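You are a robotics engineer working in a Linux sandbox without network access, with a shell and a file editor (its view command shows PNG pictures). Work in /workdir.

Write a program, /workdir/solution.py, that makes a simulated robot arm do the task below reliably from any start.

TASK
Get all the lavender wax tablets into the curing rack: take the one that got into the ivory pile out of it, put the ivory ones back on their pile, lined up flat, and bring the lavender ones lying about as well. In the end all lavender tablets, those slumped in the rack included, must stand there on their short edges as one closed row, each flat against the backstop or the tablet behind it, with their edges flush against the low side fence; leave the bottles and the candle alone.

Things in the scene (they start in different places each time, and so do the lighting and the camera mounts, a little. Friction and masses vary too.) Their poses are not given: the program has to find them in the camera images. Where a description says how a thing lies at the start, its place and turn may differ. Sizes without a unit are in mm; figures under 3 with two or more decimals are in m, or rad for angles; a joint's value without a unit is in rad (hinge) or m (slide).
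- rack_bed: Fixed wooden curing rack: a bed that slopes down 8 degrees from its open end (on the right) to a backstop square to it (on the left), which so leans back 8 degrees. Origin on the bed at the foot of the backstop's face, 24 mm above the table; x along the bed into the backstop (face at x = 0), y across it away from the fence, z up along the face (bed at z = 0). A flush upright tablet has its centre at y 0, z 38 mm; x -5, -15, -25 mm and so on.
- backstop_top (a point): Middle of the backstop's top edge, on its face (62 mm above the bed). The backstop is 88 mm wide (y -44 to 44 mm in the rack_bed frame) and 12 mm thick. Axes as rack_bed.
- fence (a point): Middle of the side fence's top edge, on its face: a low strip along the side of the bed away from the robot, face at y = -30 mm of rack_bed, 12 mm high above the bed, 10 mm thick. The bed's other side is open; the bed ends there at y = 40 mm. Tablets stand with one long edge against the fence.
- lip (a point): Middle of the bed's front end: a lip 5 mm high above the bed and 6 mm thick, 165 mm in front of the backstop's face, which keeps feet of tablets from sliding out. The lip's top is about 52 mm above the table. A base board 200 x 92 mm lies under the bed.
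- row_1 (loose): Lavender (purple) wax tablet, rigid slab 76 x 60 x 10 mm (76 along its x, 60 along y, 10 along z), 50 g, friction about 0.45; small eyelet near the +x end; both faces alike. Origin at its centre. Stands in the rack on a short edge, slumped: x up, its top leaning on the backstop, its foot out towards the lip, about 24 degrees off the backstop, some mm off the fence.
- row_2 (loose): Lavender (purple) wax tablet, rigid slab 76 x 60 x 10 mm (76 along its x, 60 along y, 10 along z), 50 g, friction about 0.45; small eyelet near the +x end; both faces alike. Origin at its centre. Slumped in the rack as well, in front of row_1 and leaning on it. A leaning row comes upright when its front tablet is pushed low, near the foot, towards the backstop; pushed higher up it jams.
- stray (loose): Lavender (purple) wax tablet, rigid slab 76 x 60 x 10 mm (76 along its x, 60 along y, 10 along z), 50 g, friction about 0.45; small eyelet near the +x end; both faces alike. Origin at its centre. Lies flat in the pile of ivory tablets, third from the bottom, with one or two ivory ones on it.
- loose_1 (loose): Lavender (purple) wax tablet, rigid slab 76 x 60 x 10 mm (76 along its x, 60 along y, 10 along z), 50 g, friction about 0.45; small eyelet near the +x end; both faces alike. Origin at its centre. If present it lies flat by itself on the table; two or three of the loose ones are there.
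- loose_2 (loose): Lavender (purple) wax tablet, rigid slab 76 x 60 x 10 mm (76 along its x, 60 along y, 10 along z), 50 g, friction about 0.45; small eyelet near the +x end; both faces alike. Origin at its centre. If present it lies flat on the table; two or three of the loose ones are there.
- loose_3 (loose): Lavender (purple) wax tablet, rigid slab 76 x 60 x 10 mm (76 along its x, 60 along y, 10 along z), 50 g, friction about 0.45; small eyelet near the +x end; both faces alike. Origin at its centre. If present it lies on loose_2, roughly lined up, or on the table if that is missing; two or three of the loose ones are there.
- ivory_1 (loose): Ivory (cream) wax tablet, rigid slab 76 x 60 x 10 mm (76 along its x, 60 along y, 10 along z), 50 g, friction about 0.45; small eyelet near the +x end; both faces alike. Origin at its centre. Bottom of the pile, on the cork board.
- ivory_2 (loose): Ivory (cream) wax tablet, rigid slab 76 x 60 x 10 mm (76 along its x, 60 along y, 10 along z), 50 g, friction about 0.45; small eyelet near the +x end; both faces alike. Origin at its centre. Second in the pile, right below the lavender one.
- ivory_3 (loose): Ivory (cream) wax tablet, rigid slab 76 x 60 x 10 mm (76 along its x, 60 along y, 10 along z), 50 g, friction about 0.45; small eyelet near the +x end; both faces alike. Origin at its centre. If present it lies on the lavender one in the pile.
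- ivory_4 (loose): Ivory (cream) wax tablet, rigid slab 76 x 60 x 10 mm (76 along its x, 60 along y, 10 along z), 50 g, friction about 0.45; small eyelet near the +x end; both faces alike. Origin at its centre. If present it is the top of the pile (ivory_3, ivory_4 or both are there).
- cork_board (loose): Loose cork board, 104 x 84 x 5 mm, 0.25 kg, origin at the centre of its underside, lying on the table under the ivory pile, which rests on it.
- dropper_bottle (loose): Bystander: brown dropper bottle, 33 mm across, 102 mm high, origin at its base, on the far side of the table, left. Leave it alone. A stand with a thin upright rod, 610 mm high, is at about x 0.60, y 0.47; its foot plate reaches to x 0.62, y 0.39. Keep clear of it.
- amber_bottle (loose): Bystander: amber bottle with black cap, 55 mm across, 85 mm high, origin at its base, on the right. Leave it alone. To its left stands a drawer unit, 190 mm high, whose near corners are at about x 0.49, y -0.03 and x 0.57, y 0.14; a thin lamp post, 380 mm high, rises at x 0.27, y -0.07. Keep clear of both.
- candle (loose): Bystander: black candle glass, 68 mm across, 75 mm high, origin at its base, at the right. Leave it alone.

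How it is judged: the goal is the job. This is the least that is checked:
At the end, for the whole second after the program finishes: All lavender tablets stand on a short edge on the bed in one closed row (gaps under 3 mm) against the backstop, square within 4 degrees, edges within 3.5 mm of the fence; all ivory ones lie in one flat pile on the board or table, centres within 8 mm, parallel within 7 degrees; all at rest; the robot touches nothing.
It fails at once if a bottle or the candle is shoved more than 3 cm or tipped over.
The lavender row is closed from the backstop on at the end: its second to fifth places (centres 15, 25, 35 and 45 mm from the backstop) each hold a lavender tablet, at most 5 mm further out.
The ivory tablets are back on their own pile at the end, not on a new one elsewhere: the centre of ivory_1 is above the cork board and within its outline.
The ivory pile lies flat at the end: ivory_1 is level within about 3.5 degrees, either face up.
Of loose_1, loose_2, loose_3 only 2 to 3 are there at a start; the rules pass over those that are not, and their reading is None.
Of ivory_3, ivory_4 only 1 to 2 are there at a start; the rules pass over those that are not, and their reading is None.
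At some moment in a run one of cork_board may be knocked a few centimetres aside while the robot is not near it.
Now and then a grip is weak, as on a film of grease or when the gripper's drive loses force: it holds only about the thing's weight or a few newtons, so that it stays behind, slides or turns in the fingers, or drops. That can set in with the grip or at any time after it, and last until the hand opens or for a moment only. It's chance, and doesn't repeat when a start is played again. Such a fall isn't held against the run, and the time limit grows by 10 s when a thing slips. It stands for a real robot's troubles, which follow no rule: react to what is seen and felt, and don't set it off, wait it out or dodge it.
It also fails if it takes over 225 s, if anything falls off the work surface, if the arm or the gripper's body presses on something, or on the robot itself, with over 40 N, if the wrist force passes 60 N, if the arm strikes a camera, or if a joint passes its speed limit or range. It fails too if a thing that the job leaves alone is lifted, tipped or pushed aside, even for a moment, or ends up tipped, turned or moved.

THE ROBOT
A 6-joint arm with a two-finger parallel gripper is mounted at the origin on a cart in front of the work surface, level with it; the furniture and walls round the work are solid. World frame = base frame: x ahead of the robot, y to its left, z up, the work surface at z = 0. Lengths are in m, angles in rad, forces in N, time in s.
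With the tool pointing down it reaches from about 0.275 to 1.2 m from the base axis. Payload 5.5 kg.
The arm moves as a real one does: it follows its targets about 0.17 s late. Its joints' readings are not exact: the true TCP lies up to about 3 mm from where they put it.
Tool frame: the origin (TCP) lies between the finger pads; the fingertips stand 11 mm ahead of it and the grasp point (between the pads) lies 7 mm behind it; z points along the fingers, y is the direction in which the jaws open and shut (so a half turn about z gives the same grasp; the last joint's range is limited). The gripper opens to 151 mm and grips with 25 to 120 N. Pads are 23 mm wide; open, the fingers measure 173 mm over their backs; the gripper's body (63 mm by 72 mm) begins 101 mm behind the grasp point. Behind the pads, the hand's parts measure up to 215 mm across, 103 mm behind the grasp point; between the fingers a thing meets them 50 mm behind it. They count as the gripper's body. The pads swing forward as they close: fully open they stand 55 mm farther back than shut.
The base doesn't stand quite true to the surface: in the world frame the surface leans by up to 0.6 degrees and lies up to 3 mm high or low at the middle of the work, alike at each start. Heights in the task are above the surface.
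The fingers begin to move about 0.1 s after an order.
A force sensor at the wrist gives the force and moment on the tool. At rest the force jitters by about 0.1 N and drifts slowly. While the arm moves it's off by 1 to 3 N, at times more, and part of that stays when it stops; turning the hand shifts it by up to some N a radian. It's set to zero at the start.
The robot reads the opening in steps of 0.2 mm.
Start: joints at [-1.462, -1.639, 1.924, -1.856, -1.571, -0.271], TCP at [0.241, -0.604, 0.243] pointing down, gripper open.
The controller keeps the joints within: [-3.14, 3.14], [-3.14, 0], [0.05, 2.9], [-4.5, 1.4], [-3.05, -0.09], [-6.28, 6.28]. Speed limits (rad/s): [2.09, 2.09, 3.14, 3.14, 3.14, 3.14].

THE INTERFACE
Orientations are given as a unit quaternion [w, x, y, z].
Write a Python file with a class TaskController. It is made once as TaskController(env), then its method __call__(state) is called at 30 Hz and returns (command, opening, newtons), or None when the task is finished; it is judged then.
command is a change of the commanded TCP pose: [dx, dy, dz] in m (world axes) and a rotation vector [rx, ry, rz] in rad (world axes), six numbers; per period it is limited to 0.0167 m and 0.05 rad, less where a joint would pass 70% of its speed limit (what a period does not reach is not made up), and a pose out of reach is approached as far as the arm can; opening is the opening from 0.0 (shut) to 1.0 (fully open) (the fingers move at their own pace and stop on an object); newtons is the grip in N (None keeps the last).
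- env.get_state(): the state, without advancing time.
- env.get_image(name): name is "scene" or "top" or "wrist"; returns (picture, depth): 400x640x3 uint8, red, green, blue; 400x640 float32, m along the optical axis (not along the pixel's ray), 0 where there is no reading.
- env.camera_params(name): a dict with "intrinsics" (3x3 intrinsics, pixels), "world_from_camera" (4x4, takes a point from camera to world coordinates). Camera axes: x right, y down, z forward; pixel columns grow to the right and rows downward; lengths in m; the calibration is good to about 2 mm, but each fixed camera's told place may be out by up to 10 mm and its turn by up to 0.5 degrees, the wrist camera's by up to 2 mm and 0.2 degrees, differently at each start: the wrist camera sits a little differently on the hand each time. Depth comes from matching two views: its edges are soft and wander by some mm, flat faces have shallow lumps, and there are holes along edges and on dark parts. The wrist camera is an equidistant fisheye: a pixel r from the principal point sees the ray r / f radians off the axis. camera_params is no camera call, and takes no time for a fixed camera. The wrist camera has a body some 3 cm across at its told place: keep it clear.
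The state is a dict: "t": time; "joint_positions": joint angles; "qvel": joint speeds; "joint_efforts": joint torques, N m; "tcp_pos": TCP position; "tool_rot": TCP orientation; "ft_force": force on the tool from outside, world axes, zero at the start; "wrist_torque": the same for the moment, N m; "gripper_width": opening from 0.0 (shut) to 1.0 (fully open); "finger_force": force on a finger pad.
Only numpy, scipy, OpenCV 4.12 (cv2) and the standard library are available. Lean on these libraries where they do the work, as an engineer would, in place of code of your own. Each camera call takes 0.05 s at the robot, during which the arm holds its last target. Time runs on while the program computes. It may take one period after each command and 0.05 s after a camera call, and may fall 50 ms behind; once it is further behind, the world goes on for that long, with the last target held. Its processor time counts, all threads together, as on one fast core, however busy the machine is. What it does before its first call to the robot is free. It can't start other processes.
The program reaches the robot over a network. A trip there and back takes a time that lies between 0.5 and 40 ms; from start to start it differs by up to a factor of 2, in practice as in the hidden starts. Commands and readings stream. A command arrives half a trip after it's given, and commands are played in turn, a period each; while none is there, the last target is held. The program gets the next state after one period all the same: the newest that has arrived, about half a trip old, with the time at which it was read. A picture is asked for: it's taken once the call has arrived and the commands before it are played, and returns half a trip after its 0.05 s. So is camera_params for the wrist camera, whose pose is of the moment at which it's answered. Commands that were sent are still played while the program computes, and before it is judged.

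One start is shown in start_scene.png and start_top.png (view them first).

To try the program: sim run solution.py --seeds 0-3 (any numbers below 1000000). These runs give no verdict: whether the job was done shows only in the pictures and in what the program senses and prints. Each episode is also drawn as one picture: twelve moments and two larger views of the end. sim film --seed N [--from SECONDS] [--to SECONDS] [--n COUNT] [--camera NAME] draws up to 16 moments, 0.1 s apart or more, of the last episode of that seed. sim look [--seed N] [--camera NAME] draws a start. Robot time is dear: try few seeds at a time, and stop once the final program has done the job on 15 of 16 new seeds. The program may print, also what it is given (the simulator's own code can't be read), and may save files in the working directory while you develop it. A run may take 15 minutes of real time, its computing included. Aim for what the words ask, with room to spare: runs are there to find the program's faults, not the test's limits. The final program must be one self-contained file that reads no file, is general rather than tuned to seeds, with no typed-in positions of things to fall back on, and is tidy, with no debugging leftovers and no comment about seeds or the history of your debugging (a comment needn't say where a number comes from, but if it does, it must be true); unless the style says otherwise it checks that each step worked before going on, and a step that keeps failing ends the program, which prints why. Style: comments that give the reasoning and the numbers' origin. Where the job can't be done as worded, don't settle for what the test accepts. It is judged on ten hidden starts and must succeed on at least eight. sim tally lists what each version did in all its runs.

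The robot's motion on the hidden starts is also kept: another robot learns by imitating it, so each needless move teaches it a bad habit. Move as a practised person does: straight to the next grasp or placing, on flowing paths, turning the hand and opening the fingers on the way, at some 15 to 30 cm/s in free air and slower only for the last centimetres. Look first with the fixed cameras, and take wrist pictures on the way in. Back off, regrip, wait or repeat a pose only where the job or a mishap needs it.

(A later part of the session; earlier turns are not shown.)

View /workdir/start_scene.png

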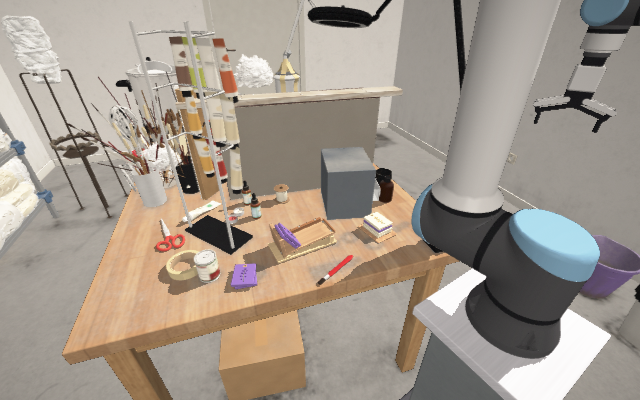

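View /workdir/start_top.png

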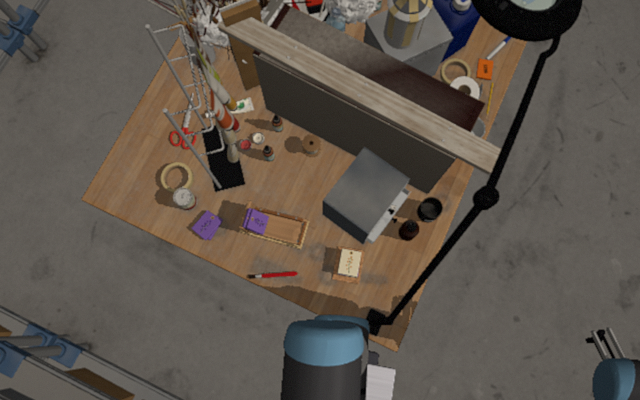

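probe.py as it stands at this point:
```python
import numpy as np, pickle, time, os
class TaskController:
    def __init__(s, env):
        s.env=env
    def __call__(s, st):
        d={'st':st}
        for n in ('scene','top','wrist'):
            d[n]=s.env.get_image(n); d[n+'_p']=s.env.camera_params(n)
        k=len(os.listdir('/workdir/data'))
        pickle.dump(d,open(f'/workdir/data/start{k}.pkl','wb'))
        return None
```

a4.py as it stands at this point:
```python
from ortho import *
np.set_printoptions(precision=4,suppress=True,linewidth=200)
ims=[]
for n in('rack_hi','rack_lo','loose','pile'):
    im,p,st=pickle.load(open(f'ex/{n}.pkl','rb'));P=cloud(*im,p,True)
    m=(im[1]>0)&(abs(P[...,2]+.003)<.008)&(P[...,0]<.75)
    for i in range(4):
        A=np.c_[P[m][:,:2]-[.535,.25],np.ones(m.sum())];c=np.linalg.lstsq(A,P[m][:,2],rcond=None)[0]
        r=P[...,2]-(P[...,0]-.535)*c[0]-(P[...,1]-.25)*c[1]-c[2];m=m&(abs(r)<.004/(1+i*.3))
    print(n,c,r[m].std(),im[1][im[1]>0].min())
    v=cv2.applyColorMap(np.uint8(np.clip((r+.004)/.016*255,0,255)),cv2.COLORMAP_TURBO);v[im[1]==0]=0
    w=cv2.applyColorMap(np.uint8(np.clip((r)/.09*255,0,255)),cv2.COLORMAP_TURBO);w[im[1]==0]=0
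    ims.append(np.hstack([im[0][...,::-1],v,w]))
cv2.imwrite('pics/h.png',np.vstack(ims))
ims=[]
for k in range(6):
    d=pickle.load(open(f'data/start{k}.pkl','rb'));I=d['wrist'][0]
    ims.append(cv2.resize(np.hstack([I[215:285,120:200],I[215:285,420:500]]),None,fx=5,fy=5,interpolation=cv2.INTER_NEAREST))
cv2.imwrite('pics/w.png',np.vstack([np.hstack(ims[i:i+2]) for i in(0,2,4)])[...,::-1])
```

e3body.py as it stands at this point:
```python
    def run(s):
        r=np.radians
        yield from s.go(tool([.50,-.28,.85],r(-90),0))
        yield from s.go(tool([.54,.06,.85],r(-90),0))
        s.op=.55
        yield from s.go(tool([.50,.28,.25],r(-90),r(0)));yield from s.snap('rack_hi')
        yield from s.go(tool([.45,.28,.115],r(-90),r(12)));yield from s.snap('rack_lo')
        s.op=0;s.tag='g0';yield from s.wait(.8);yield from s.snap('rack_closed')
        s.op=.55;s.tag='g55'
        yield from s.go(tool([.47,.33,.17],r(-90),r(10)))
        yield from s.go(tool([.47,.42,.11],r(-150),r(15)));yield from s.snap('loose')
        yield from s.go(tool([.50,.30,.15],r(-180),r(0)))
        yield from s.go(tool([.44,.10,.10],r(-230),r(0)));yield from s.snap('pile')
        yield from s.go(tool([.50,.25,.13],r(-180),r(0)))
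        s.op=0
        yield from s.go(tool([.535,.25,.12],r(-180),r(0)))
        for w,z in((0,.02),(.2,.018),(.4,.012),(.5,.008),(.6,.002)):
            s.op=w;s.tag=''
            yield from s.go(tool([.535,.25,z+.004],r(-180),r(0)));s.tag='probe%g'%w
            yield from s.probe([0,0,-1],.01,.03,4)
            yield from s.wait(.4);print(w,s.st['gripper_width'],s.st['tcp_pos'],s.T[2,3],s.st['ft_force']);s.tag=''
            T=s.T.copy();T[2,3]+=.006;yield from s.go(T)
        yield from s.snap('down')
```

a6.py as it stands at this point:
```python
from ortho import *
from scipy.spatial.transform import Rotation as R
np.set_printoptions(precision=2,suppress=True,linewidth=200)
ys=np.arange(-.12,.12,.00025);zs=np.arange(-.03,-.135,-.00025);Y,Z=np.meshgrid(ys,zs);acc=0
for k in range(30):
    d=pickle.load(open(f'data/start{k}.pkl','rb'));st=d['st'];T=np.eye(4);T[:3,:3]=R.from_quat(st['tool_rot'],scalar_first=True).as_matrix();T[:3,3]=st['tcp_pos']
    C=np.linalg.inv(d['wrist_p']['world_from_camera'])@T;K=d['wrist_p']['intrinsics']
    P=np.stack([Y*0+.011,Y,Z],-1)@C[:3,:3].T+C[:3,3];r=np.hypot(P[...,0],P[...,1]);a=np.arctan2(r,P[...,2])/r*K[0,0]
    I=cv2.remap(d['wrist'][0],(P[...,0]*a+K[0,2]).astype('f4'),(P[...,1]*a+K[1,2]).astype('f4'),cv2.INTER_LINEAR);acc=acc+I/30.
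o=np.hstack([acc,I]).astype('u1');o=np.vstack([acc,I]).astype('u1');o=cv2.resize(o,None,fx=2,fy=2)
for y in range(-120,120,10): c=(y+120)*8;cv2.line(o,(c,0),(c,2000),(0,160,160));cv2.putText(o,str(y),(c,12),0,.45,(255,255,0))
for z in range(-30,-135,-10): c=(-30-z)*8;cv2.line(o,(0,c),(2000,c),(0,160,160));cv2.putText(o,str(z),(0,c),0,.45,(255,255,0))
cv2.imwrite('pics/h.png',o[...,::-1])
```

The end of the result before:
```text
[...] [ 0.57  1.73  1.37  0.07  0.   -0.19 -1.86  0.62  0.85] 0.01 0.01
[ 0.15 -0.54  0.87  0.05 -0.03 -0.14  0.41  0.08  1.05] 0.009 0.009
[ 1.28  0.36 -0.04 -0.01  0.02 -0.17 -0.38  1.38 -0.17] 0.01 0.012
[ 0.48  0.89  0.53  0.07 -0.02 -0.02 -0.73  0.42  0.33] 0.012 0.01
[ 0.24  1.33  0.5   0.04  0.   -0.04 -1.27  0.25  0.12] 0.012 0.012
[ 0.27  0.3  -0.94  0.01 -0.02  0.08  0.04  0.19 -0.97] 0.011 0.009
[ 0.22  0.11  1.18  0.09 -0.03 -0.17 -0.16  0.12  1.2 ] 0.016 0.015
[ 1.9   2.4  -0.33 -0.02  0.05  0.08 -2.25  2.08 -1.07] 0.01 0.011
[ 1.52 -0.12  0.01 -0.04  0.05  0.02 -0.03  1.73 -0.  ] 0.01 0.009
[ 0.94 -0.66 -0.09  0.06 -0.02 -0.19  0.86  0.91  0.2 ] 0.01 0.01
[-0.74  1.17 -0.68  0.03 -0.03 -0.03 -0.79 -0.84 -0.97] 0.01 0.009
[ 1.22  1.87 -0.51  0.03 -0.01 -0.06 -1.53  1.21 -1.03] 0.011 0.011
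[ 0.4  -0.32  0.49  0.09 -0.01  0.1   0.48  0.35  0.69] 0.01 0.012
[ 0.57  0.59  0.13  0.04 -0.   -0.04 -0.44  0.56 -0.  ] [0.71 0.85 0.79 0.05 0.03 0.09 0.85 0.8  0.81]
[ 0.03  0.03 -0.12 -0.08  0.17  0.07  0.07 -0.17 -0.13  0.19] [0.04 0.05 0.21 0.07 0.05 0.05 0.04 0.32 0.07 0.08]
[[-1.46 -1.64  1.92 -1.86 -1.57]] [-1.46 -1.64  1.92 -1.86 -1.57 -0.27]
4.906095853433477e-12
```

```bash
cd /workdir; cat > p2.py <<'E'


# ---------------------------------------------------------------- the scene

# The rack's parts in its own frame as (low corner, high corner). The fence's length and
# the lip's width were measured in wrist pictures; the rest is from the task description.
FENCE = np.array([(-150, -40, 0), (0, -30, 12)]) * MM
LIP = np.array([(-171, -34, 0), (-165, 38, 5)]) * MM
BED = np.array([(-171, -44, -50), (12, 42, 0)]) * MM
BACKSTOP = np.array([(0, -44, -24), (12, 44, 62)]) * MM
BASE = np.array([(-176, -48, -24), (28, 48, -14)]) * MM  # Level with the table.
# The part of the table that is searched: what the arm can work on between the furniture.
WORK_LOW, WORK_HIGH = np.array([0.27, -0.24]), np.array([0.82, 0.68])
CELL = 5 * MM


def leaning(lean, foot=(0, 0, 0)):
    """A tablet's pose in the rack's frame, x towards its foot and z towards the lip,
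    given its lean and the middle of its foot's rear edge."""
    normal, down = np.array([-np.cos(lean), 0, np.sin(lean)]), -np.array([np.sin(lean), 0, np.cos(lean)])
    return frame_on(foot + normal * THICK / 2 - down * LENGTH / 2, normal, down)


def raster(points):
    """Which cells of the work area hold one of the points."""
    shape = np.int32((WORK_HIGH - WORK_LOW) / CELL) + 1
    cells = np.int32((points[:, :2] - WORK_LOW) / CELL)
    image = np.zeros(shape[::-1], np.uint8)
    image[cells[:, 1], cells[:, 0]] = 1
    return image


@dataclass(eq=False)
class Stack:
    """One tablet, or several lying flat on each other, known by the top one."""
    pose: np.ndarray
    lavender: bool
    level: int

    @property
    def centre(self):
        return self.pose[:3, 3]

    def lowered(self, count):
        return self.pose @ frame(-UP * THICK * count)

    def box(self, without=0, spread=2 * MM):
        half = np.array([LENGTH / 2 + spread, WIDTH / 2 + spread, 0])
        return box_in(self.pose, -half - UP * THICK * (self.level - 0.5), half + UP * THICK * (0.5 - without))


class Scene:
    """What is known of the table and the things on it."""

    def __init__(self, rng):
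        self.rng = rng
        self.table = frame((0.5, 0.2, 0))
        self.rack = None
        self.row_lean, self.row_front = None, None  # The front face: its lean, and x where it meets the bed.
        self.pile = None
        self.pile_cleared = False
        self.loose = []
        self.clutter = []
        self.bare = None

    # --- as obstacles

    def rack_boxes(self):
        parts = [box_in(self.rack, *part) for part in (FENCE, LIP, BED, BACKSTOP)]
        return parts + [box_in(self.rack @ frame(rotvec=(0, -BED_SLOPE, 0)), *BASE)]

    def row_front_pose(self):
        lean = self.row_lean
        return leaning(lean, (self.row_front + THICK / np.cos(lean), 0, 0))

    def row_boxes(self):
        front = box_in(self.rack @ self.row_front_pose(), np.array([-38, -34, -25]) * MM,
                       np.array([38, 38, 5]) * MM)
        top = min(self.row_front + LENGTH * np.tan(self.row_lean) + 3 * MM, -THICK)
        return [front, box_in(self.rack, (top, -32 * MM, 0), (THICK, 38 * MM, LENGTH))]

    def boxes(self, taking=None, count=0, row=True):
        """Everything on the table but the top `count` tablets of the stack `taking`."""
        boxes = [box_in(self.table, (-1, -1, -0.1), (1, 1, 0))] + self.rack_boxes() + self.clutter
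        for stack in self.loose + [self.pile]:
            if stack is not taking:
                boxes.append(stack.box())
            elif stack.level > count:
                boxes.append(stack.box(without=count))
        return boxes + [self.board_box()] + (self.row_boxes() if row else [])

    def board_box(self):
        """The board under the pile, with 8 mm to spare because only the pile is located."""
        top = -THICK * (self.pile.level - 0.5)
        return box_in(self.pile.pose, (-0.060, -0.050, top - BOARD_THICK), (0.060, 0.050, top))

    def free_spots(self):
        """Points of the table with room for a tablet and the fingers."""
        room = cv2.distanceTransform(self.bare, cv2.DIST_L2, 5) * CELL
        rows, columns = np.nonzero(room[::3, ::3] > 0.06)
        spots = np.column_stack([WORK_LOW + 3 * CELL * np.column_stack([columns, rows]), 0 * rows])
        spots[:, 2] -= self.height(spots)
        others = [stack.box() for stack in self.loose] + [self.pile.box(spread=0.05)]
        return spots[gap_to(others, spots) > 0.065]

    # --- from pictures

    def height(self, points):
        normal = np.float32(self.table[:3, 2])
        return points @ normal - np.float32(self.table[:3, 3] @ normal)

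    def work_area(self, view):
        """The pixels that show the work area; nearer than 0.17 m is the hand itself."""
        inside = cv2.inRange(view.points, (*WORK_LOW, -0.03), (*WORK_HIGH, 0.14)) > 0
        return inside & (view.depth > 0.17)

    def see_table(self, view):
        points = view.points[::3, ::3][self.work_area(view)[::3, ::3]]
        plane = find_plane(points[points[:, 2] < 0.012], self.rng)
        if plane is None:
            raise Setback("the table is not in the picture")
        self.table = plane

    def see_table_near(self, view, place):
        """The joints' errors change with the pose, so the table's height is taken anew."""
        points = view.points[::3, ::3].reshape(-1, 3)
        heights = self.height(points)[np.linalg.norm(points[:, :2] - place[:2], axis=1) < 0.12]
        heights = heights[np.abs(heights) < 3 * MM]
        if len(heights) > 200:
            self.table = shifted(self.table, UP * np.median(heights))

    def find_rack(self, view):
        """The bed is the one surface at its height that slopes by 8 degrees towards +y."""
        heights = self.height(view.points)
        mask = self.work_area(view) & ~view.lavender & (heights > 0.027) & (heights < 0.049)
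        plane = find_plane(view.points[mask], self.rng, allowed=lambda normals: np.abs(
            normals[:, 1] / (normals[:, 2] + 1e-9) - np.tan(BED_SLOPE)) < 0.04)
        if plane is None:
            raise Setback("the rack is not in the picture")
        mask &= np.abs(to_local(plane, view.points)[..., 2]) < 2.5 * MM
        mask = cv2.morphologyEx(np.uint8(mask), cv2.MORPH_OPEN, np.ones((3, 3), np.uint8))
        _, labels, stats, _ = cv2.connectedComponentsWithStats(mask)
        bed = view.points[labels == 1 + stats[1:, cv2.CC_STAT_AREA].argmax()]
        yaw = ((cv2.minAreaRect(bed[:, :2] / MM)[2] - 45) % 90 + 45) * DEG
        rack = frame_on(bed.mean(0), self.table[:3, 2], (np.cos(yaw), np.sin(yaw), 0))
        rack = rack @ frame(rotvec=(0, BED_SLOPE, 0))
        self.rack = rack @ frame(((self.height(rack[:3, 3]) - BED_HEIGHT) / np.sin(BED_SLOPE),
                                  np.percentile(to_local(rack, bed)[:, 1], 98) - 39 * MM, 0))
        if not self.see_rack(view, (9 * MM, 4 * MM, 2.5 * MM)):
            raise Setback("the rack's fence and lip are not where its bed says")

    def see_rack(self, view, reaches=(3 * MM,)):
        """Refine the rack's pose: sideways by the fence and lip, which are redder than the
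        wood round them, and in height by the bed's depth."""
        rack = self.rack
        usable = view.bright & ~view.lavender
        for reach in reaches:
            edges = [edge for part in (FENCE, LIP) for edge in outline(box_in(rack, *part), view.camera[:3, 3])
                     if np.linalg.norm(edge[1] - edge[0]) > 0.03]
            rack, agreeing = fit_edges(view, view.redness, rack, edges, reach, 0.07,
                                       np.array([reach, reach, 0, 0, 0, reach / 0.15]), usable)
            if agreeing < 35:
                return False
            rack = frame_on(rack[:3, 3], self.table[:3, 2], rack[:3, 0]) @ frame(rotvec=(0, BED_SLOPE, 0))
            x, y, z = to_local(rack, view.points[::2, ::2][usable[::2, ::2]]).T
            bed = z[(x > -0.155) & (x < -0.03) & (y > -0.022) & (y < 0.033) & (np.abs(z) < 3 * MM)]
            if len(bed) > 80:
                rack = rack @ frame(UP * np.median(bed))
        self.rack = rack
        return True

    def see_row(self, view, mask):
        """Measure the row's front face. False if too little of it shows."""
        points = to_local(self.rack, view.points[mask & (view.depth > 0)])
        x, y, z = points.T
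        points = points[(x > LIP[1, 0]) & (x < 0) & (np.abs(y) < 0.036) & (z > 0.008) & (z < 0.066)]
        plane = find_plane(points, self.rng, allowed=lambda normals: (
            (np.abs(normals[:, 0]) > 0.55) & (np.abs(normals[:, 1]) < 0.25)))
        if plane is None:
            return False
        on_face = points[np.abs(to_local(plane, points)[:, 2]) < 3 * MM]
        if np.ptp(np.percentile(on_face[:, 2], (3, 97))) < 0.025:
            return False
        slope, self.row_front = np.polyfit(on_face[:, 2], on_face[:, 0], 1)
        self.row_lean = np.arctan(slope)
        return True

    def fence_gaps(self, view, count):
        """How far each tablet of the upright row stands off the fence, by the two ends of
        its top edge."""
        across = np.arange(-45, 50, 0.25) * MM
        x, y = np.meshgrid(-THICK * (np.arange(count) + 0.5), across, indexing="ij")
        u, v, _ = view.project(to_world(self.rack, np.dstack([x, y, np.full_like(x, LENGTH - MM)])))
        shown = cv2.remap(np.float32(view.lavender), u, v, cv2.INTER_LINEAR) > 0.5
        ends = [across[row][[0, -1]] if row.any() else (0, 0) for row in shown]
        return np.array([(near + far) / 2 if abs(far - near - WIDTH) < 3 * MM else np.nan for near, far in ends])

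    def ivory_mask(self, view):
        """Ivory is far less red than the table; so are grey things and parts of the rack."""
        area, heights = self.work_area(view), self.height(view.points)
        wood = np.median(view.redness[::4, ::4][(area & (np.abs(heights) < 3 * MM))[::4, ::4]])
        mask = area & (heights > 0.006) & (view.redness < wood - 0.13) & view.bright & ~view.lavender
        mask[mask] = gap_to(self.rack_boxes() + [DRAWERS, BACK_WALL], view.points[mask]) > 3 * MM
        # Closing fills the sprig, the dots and the eyelet on the face.
        return cv2.morphologyEx(np.uint8(mask), cv2.MORPH_CLOSE, np.ones((7, 7), np.uint8)) > 0

    def colour_mask(self, view, lavender):
        if not lavender:
            return self.ivory_mask(view)
        return view.lavender & (self.work_area(view) | (view.depth == 0))

    def in_row(self, pose):
        local = np.linalg.inv(self.rack) @ pose
        x, y, z = local[:3, 3]
        return (-0.14 < x < 0 and abs(y) < 0.016 and z < 0.043
                and abs(local[2, 0]) > np.cos(50 * DEG) and abs(local[1, 1]) > np.cos(15 * DEG))

    def stacks_in(self, view, least_seen, near=None, colours=(True, False)):
        """The stacks that show in the picture, or in its part round the point `near`."""
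        stacks = []
        for lavender in colours:
            mask = self.colour_mask(view, lavender)
            if near is not None:
                mask = mask & (cv2.inRange(view.points, tuple(near - 0.11), tuple(near + 0.11)) > 0)
            for pose in find_tablets(view, mask, self.rng, least_seen):
                level = 1
                if pose[:3, 2] @ self.table[:3, 2] > np.cos(3 * DEG):
                    pose = frame_on(pose[:3, 3], self.table[:3, 2], pose[:3, 0])
                    level = max(1, int(self.height(pose[:3, 3]) / THICK + 0.75))
                if not (lavender and self.in_row(pose)):
                    stacks.append(Stack(pose, lavender, level))
        return stacks

    def on_board(self, stack):
        """The board lifts the pile by half a tablet, which tells it from other stacks."""
        lift = self.height(stack.centre) - THICK * (stack.level - 0.5)
        return stack.level >= BELOW_STRAY and abs(lift - BOARD_THICK) < 2.5 * MM

    def set_pile(self, stack):
        self.pile = stack
        self.pile_cleared |= stack.level == BELOW_STRAY

    def survey(self, view):
        """Find everything anew in a picture from above."""
        stacks = self.stacks_in(view, 0.7)
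        piles = [stack for stack in stacks if self.on_board(stack)
                 and gap_to(self.rack_boxes(), stack.centre) > 0.02]
        if piles:
            self.set_pile(max(piles, key=lambda stack: stack.level))
        elif self.pile is None:
            raise Setback("the ivory pile is not in the picture")
        self.loose = [stack for stack in stacks if stack not in piles]
        mask = self.colour_mask(view, True)
        mask[mask] = gap_to([stack.box() for stack in self.loose], view.points[mask]) > 2 * MM
        if not self.see_row(view, mask) and self.row_lean is None:
            raise Setback("the row is not in the picture")

    def see_clutter(self, view, lowest, doubt):
        """Boxes round whatever else stands higher than `lowest`; `doubt` is how far off the
        picture's points may be."""
        points = view.points[self.work_area(view) & view.sound()]
        points = points[self.height(points) > lowest]
        points = points[gap_to(self.boxes()[1:] + FURNITURE, points) > doubt + 8 * MM]
        heights = self.height(points)
        found = []
        for layer in (heights < 0.03, heights >= 0.03):
            cells = np.int32((points[layer, :2] - WORK_LOW) / CELL)
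            labels = cv2.connectedComponents(cv2.dilate(raster(points[layer]), np.ones((3, 3), np.uint8)))[1]
            labels = labels[cells[:, 1], cells[:, 0]]
            for label in np.flatnonzero(np.bincount(labels) > 15):
                part = points[layer][labels == label]
                centre, size, degrees = cv2.minAreaRect(part[:, :2] / MM)
                half = np.array(size) * MM / 2 + doubt
                found.append(box_in(frame((*np.multiply(centre, MM), 0), UP * degrees * DEG),
                                    (*-half, -0.02), (*half, part[:, 2].max() + doubt)))
        self.clutter = self.clutter + found

    def see_bare_table(self, view):
        """The table's cells that are bare, or will be once the loose tablets are gone."""
        points = view.points[self.work_area(view)]
        points = points[(np.abs(self.height(points)) < 3.5 * MM)
                        | (gap_to([stack.box() for stack in self.loose], points) < 6 * MM)]
        self.bare = cv2.morphologyEx(raster(points), cv2.MORPH_CLOSE, np.ones((3, 3), np.uint8))
        self.bare[[0, -1]] = self.bare[:, [0, -1]] = 0
E
cat > t2.py <<'E'
exec(open('p1.py').read()+open('p2.py').read())
import pickle,time
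np.set_printoptions(precision=2,suppress=True,linewidth=200)
def tp(st): return frame(st['tcp_pos'],Rotation.from_quat(st['tool_rot'],scalar_first=True).as_rotvec())
for k in range(6):
    d=pickle.load(open(f'data/start{k}.pkl','rb'));p=d['wrist_p'];K=p['intrinsics'];rays=View.rays(K,True)
    c=calibrate_mount(View(d['wrist'],p['world_from_camera'],K,rays,True),tp(d['st']))
    if k==2:mount=c
def load(n):
    im,p,st=pickle.load(open(f'ex/{n}.pkl','rb'));return View(im,p['world_from_camera']@mount,K,rays,True)
S=Scene(np.random.default_rng(0));v=load('survey');t=time.time()
S.see_table(v);S.find_rack(v);print(time.time()-t);S.survey(v);print(time.time()-t);S.see_clutter(v,.005,.003);S.see_bare_table(v);print(time.time()-t)
def show(s): return (s.centre*1e3,round(np.arctan2(s.pose[1,0],s.pose[0,0])/DEG%180,1),s.lavender,s.level,round(S.height(s.centre)*1e3,1))
print(S.rack[:3,3]*1e3,np.arctan2(S.rack[1,0],S.rack[0,0])/DEG,S.row_lean/DEG,S.row_front*1e3,show(S.pile),[show(s) for s in S.loose],len(S.free_spots()))
for b in S.clutter:print(b.pose[:3,3]*1e3,b.half*1e3)
ims=[]
for n in('survey','rack_hi','rack_lo','rack_closed','loose','pile','held','hover','gripped'):
    v=load(n);t=time.time();ok=S.see_rack(v);t1=time.time();r=S.see_row(v,v.lavender);t2=time.time();ss=S.stacks_in(v,.55)
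    print(n,ok,S.rack[:3,3]*1e3,round(np.arctan2(S.rack[1,0],S.rack[0,0])/DEG,2),round(S.height(S.rack[:3,3])*1e3,1),r,round(S.row_lean/DEG,1),round(S.row_front*1e3,1),np.array([t1-t,t2-t1,time.time()-t2])*1e3)
    for s in ss:print('    ',*show(s))
    if n in('rack_hi','rack_lo','survey'):
      for z in(5,12,62):
        y,x=np.mgrid[-55:55:.25,-185:25:.35]*MM;u,w,_=v.project(to_world(S.rack,np.dstack([x,y,x*0+z*MM])))
        o=cv2.remap(pickle.load(open(f'ex/{n}.pkl','rb'))[0][0],u,w,cv2.INTER_CUBIC)
        for xx in {5:(-171,-165),12:(-150,0),62:(0,12)}[z]: o[::3,int((xx+185)/.35)]=(0,0,255)
        for yy in {5:(-34,38),12:(-40,-30),62:(-44,44)}[z]: o[int((yy+55)*4),::3]=(0,0,255)
        ims.append(o)
cv2.imwrite('pics/h.png',np.vstack([np.hstack(ims[i:i+3]) for i in(0,3,6)])[...,::-1])
E
timeout 200 python3 t2.py
```

View /workdir/pics/h.png

```text
0.11115455627441406
0.45610713958740234
0.5167727470397949
[453.04 358.05  19.53] 93.63296749699217 27.5899476556628 -57.114601507736644 (array([435.89, 111.99,  46.58]), np.float64(16.6), False, 5, np.float64(49.8)) [(array([481.58, 447.34,   0.04]), np.float64(160.2), True, 1, np.float64(4.5)), (array([654.18, 238.47,   1.2 ]), np.float64(137.0), True, 1, np.float64(4.5))] 45
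[ 588.38 -194.86    5.29] [29.88  9.96 25.29]
[360.95 251.12  -4.62] [10.85 76.13 15.38]
[770.11 206.41   4.35] [14.02 26.56 24.35]
[734.57 283.92   4.35] [ 4.51 12.95 24.35]
[767.42 397.01  -1.36] [15.84 37.1  18.64]
[527.57 543.75   4.04] [11.06 27.57 24.04]
[606.45 610.82   2.16] [54.51 48.81 22.16]
[742.66 629.99  -3.25] [47.74 35.78 16.75]
[ 621.62 -203.67   26.31] [34.45 41.29 46.31]
[ 531.96 -137.97   40.68] [23.82 22.48 60.68]
[779.42 206.19  20.63] [24.4  29.3  40.63]
[739.87 284.45  34.5 ] [11.49 15.24 54.5 ]
[539.38 558.88  25.31] [31.62 30.24 45.31]
survey True [453.05 358.06  19.53] 93.63 23.7 True 27.6 -57.1 [  9.54   6.51 305.52]
     [481.57 447.37   0.05] 160.3 True 1 4.5
     [654.03 238.57   1.22] 137.0 True 1 4.5
     [435.94 111.95  46.58] 16.2 False 5 49.8
rack_hi True [451.42 359.65  19.81] 93.56 24.0 True 26.6 -55.6 [ 16.3   15.5  316.77]
     [652.4  240.38   1.24] 137.5 True 1 4.6
     [478.11 449.72   0.3 ] 157.6 True 1 4.8
     [433.41 112.27  46.88] 15.7 False 5 50.1
rack_lo True [449.72 359.04  20.25] 93.61 24.4 True 26.9 -55.8 [ 13.36  18.98 256.38]
     [650.41 239.93   2.24] 137.2 True 1 5.6
rack_closed True [449.31 358.85  20.18] 93.63 24.3 True 27.0 -55.8 [ 12.03  16.43 469.27]
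     [650.14 239.91   2.12] 136.6 True 1 5.4
loose True [450.11 359.79  20.04] 93.86 24.2 True 26.3 -56.6 [ 21.33  38.37 463.56]
     [478.81 448.44   1.15] 161.6 True 1 5.6
     [650.82 241.29   1.84] 137.4 True 1 5.2
pile True [449.94 357.7   19.43] 93.66 23.6 True 26.8 -58.8 [ 18.58  14.13 264.14]
     [651.75 235.45   1.91] 137.2 True 1 5.2
     [433.26 108.85  47.14] 15.9 False 5 50.3
held True [450.32 358.8   19.89] 93.37 24.0 True 26.6 -55.2 [ 14.86  10.87 418.34]
     [652.77 241.4    1.73] 137.2 True 1 5.1
hover True [449.55 359.91  17.72] 93.24 21.9 False 26.6 -55.2 [ 13.92   2.2  499.67]
     [649.77 240.74   0.12] 138.0 True 1 3.5
     [525.53  42.84  93.66] 63.5 False 1 96.4
     [426.16 106.42  45.09] 16.1 False 5 48.3
gripped True [447.64 359.35  17.58] 93.52 21.7 False 26.6 -55.2 [ 15.18   2.62 470.6 ]
     [652.58 242.61   0.02] 137.7 True 1 3.4
```

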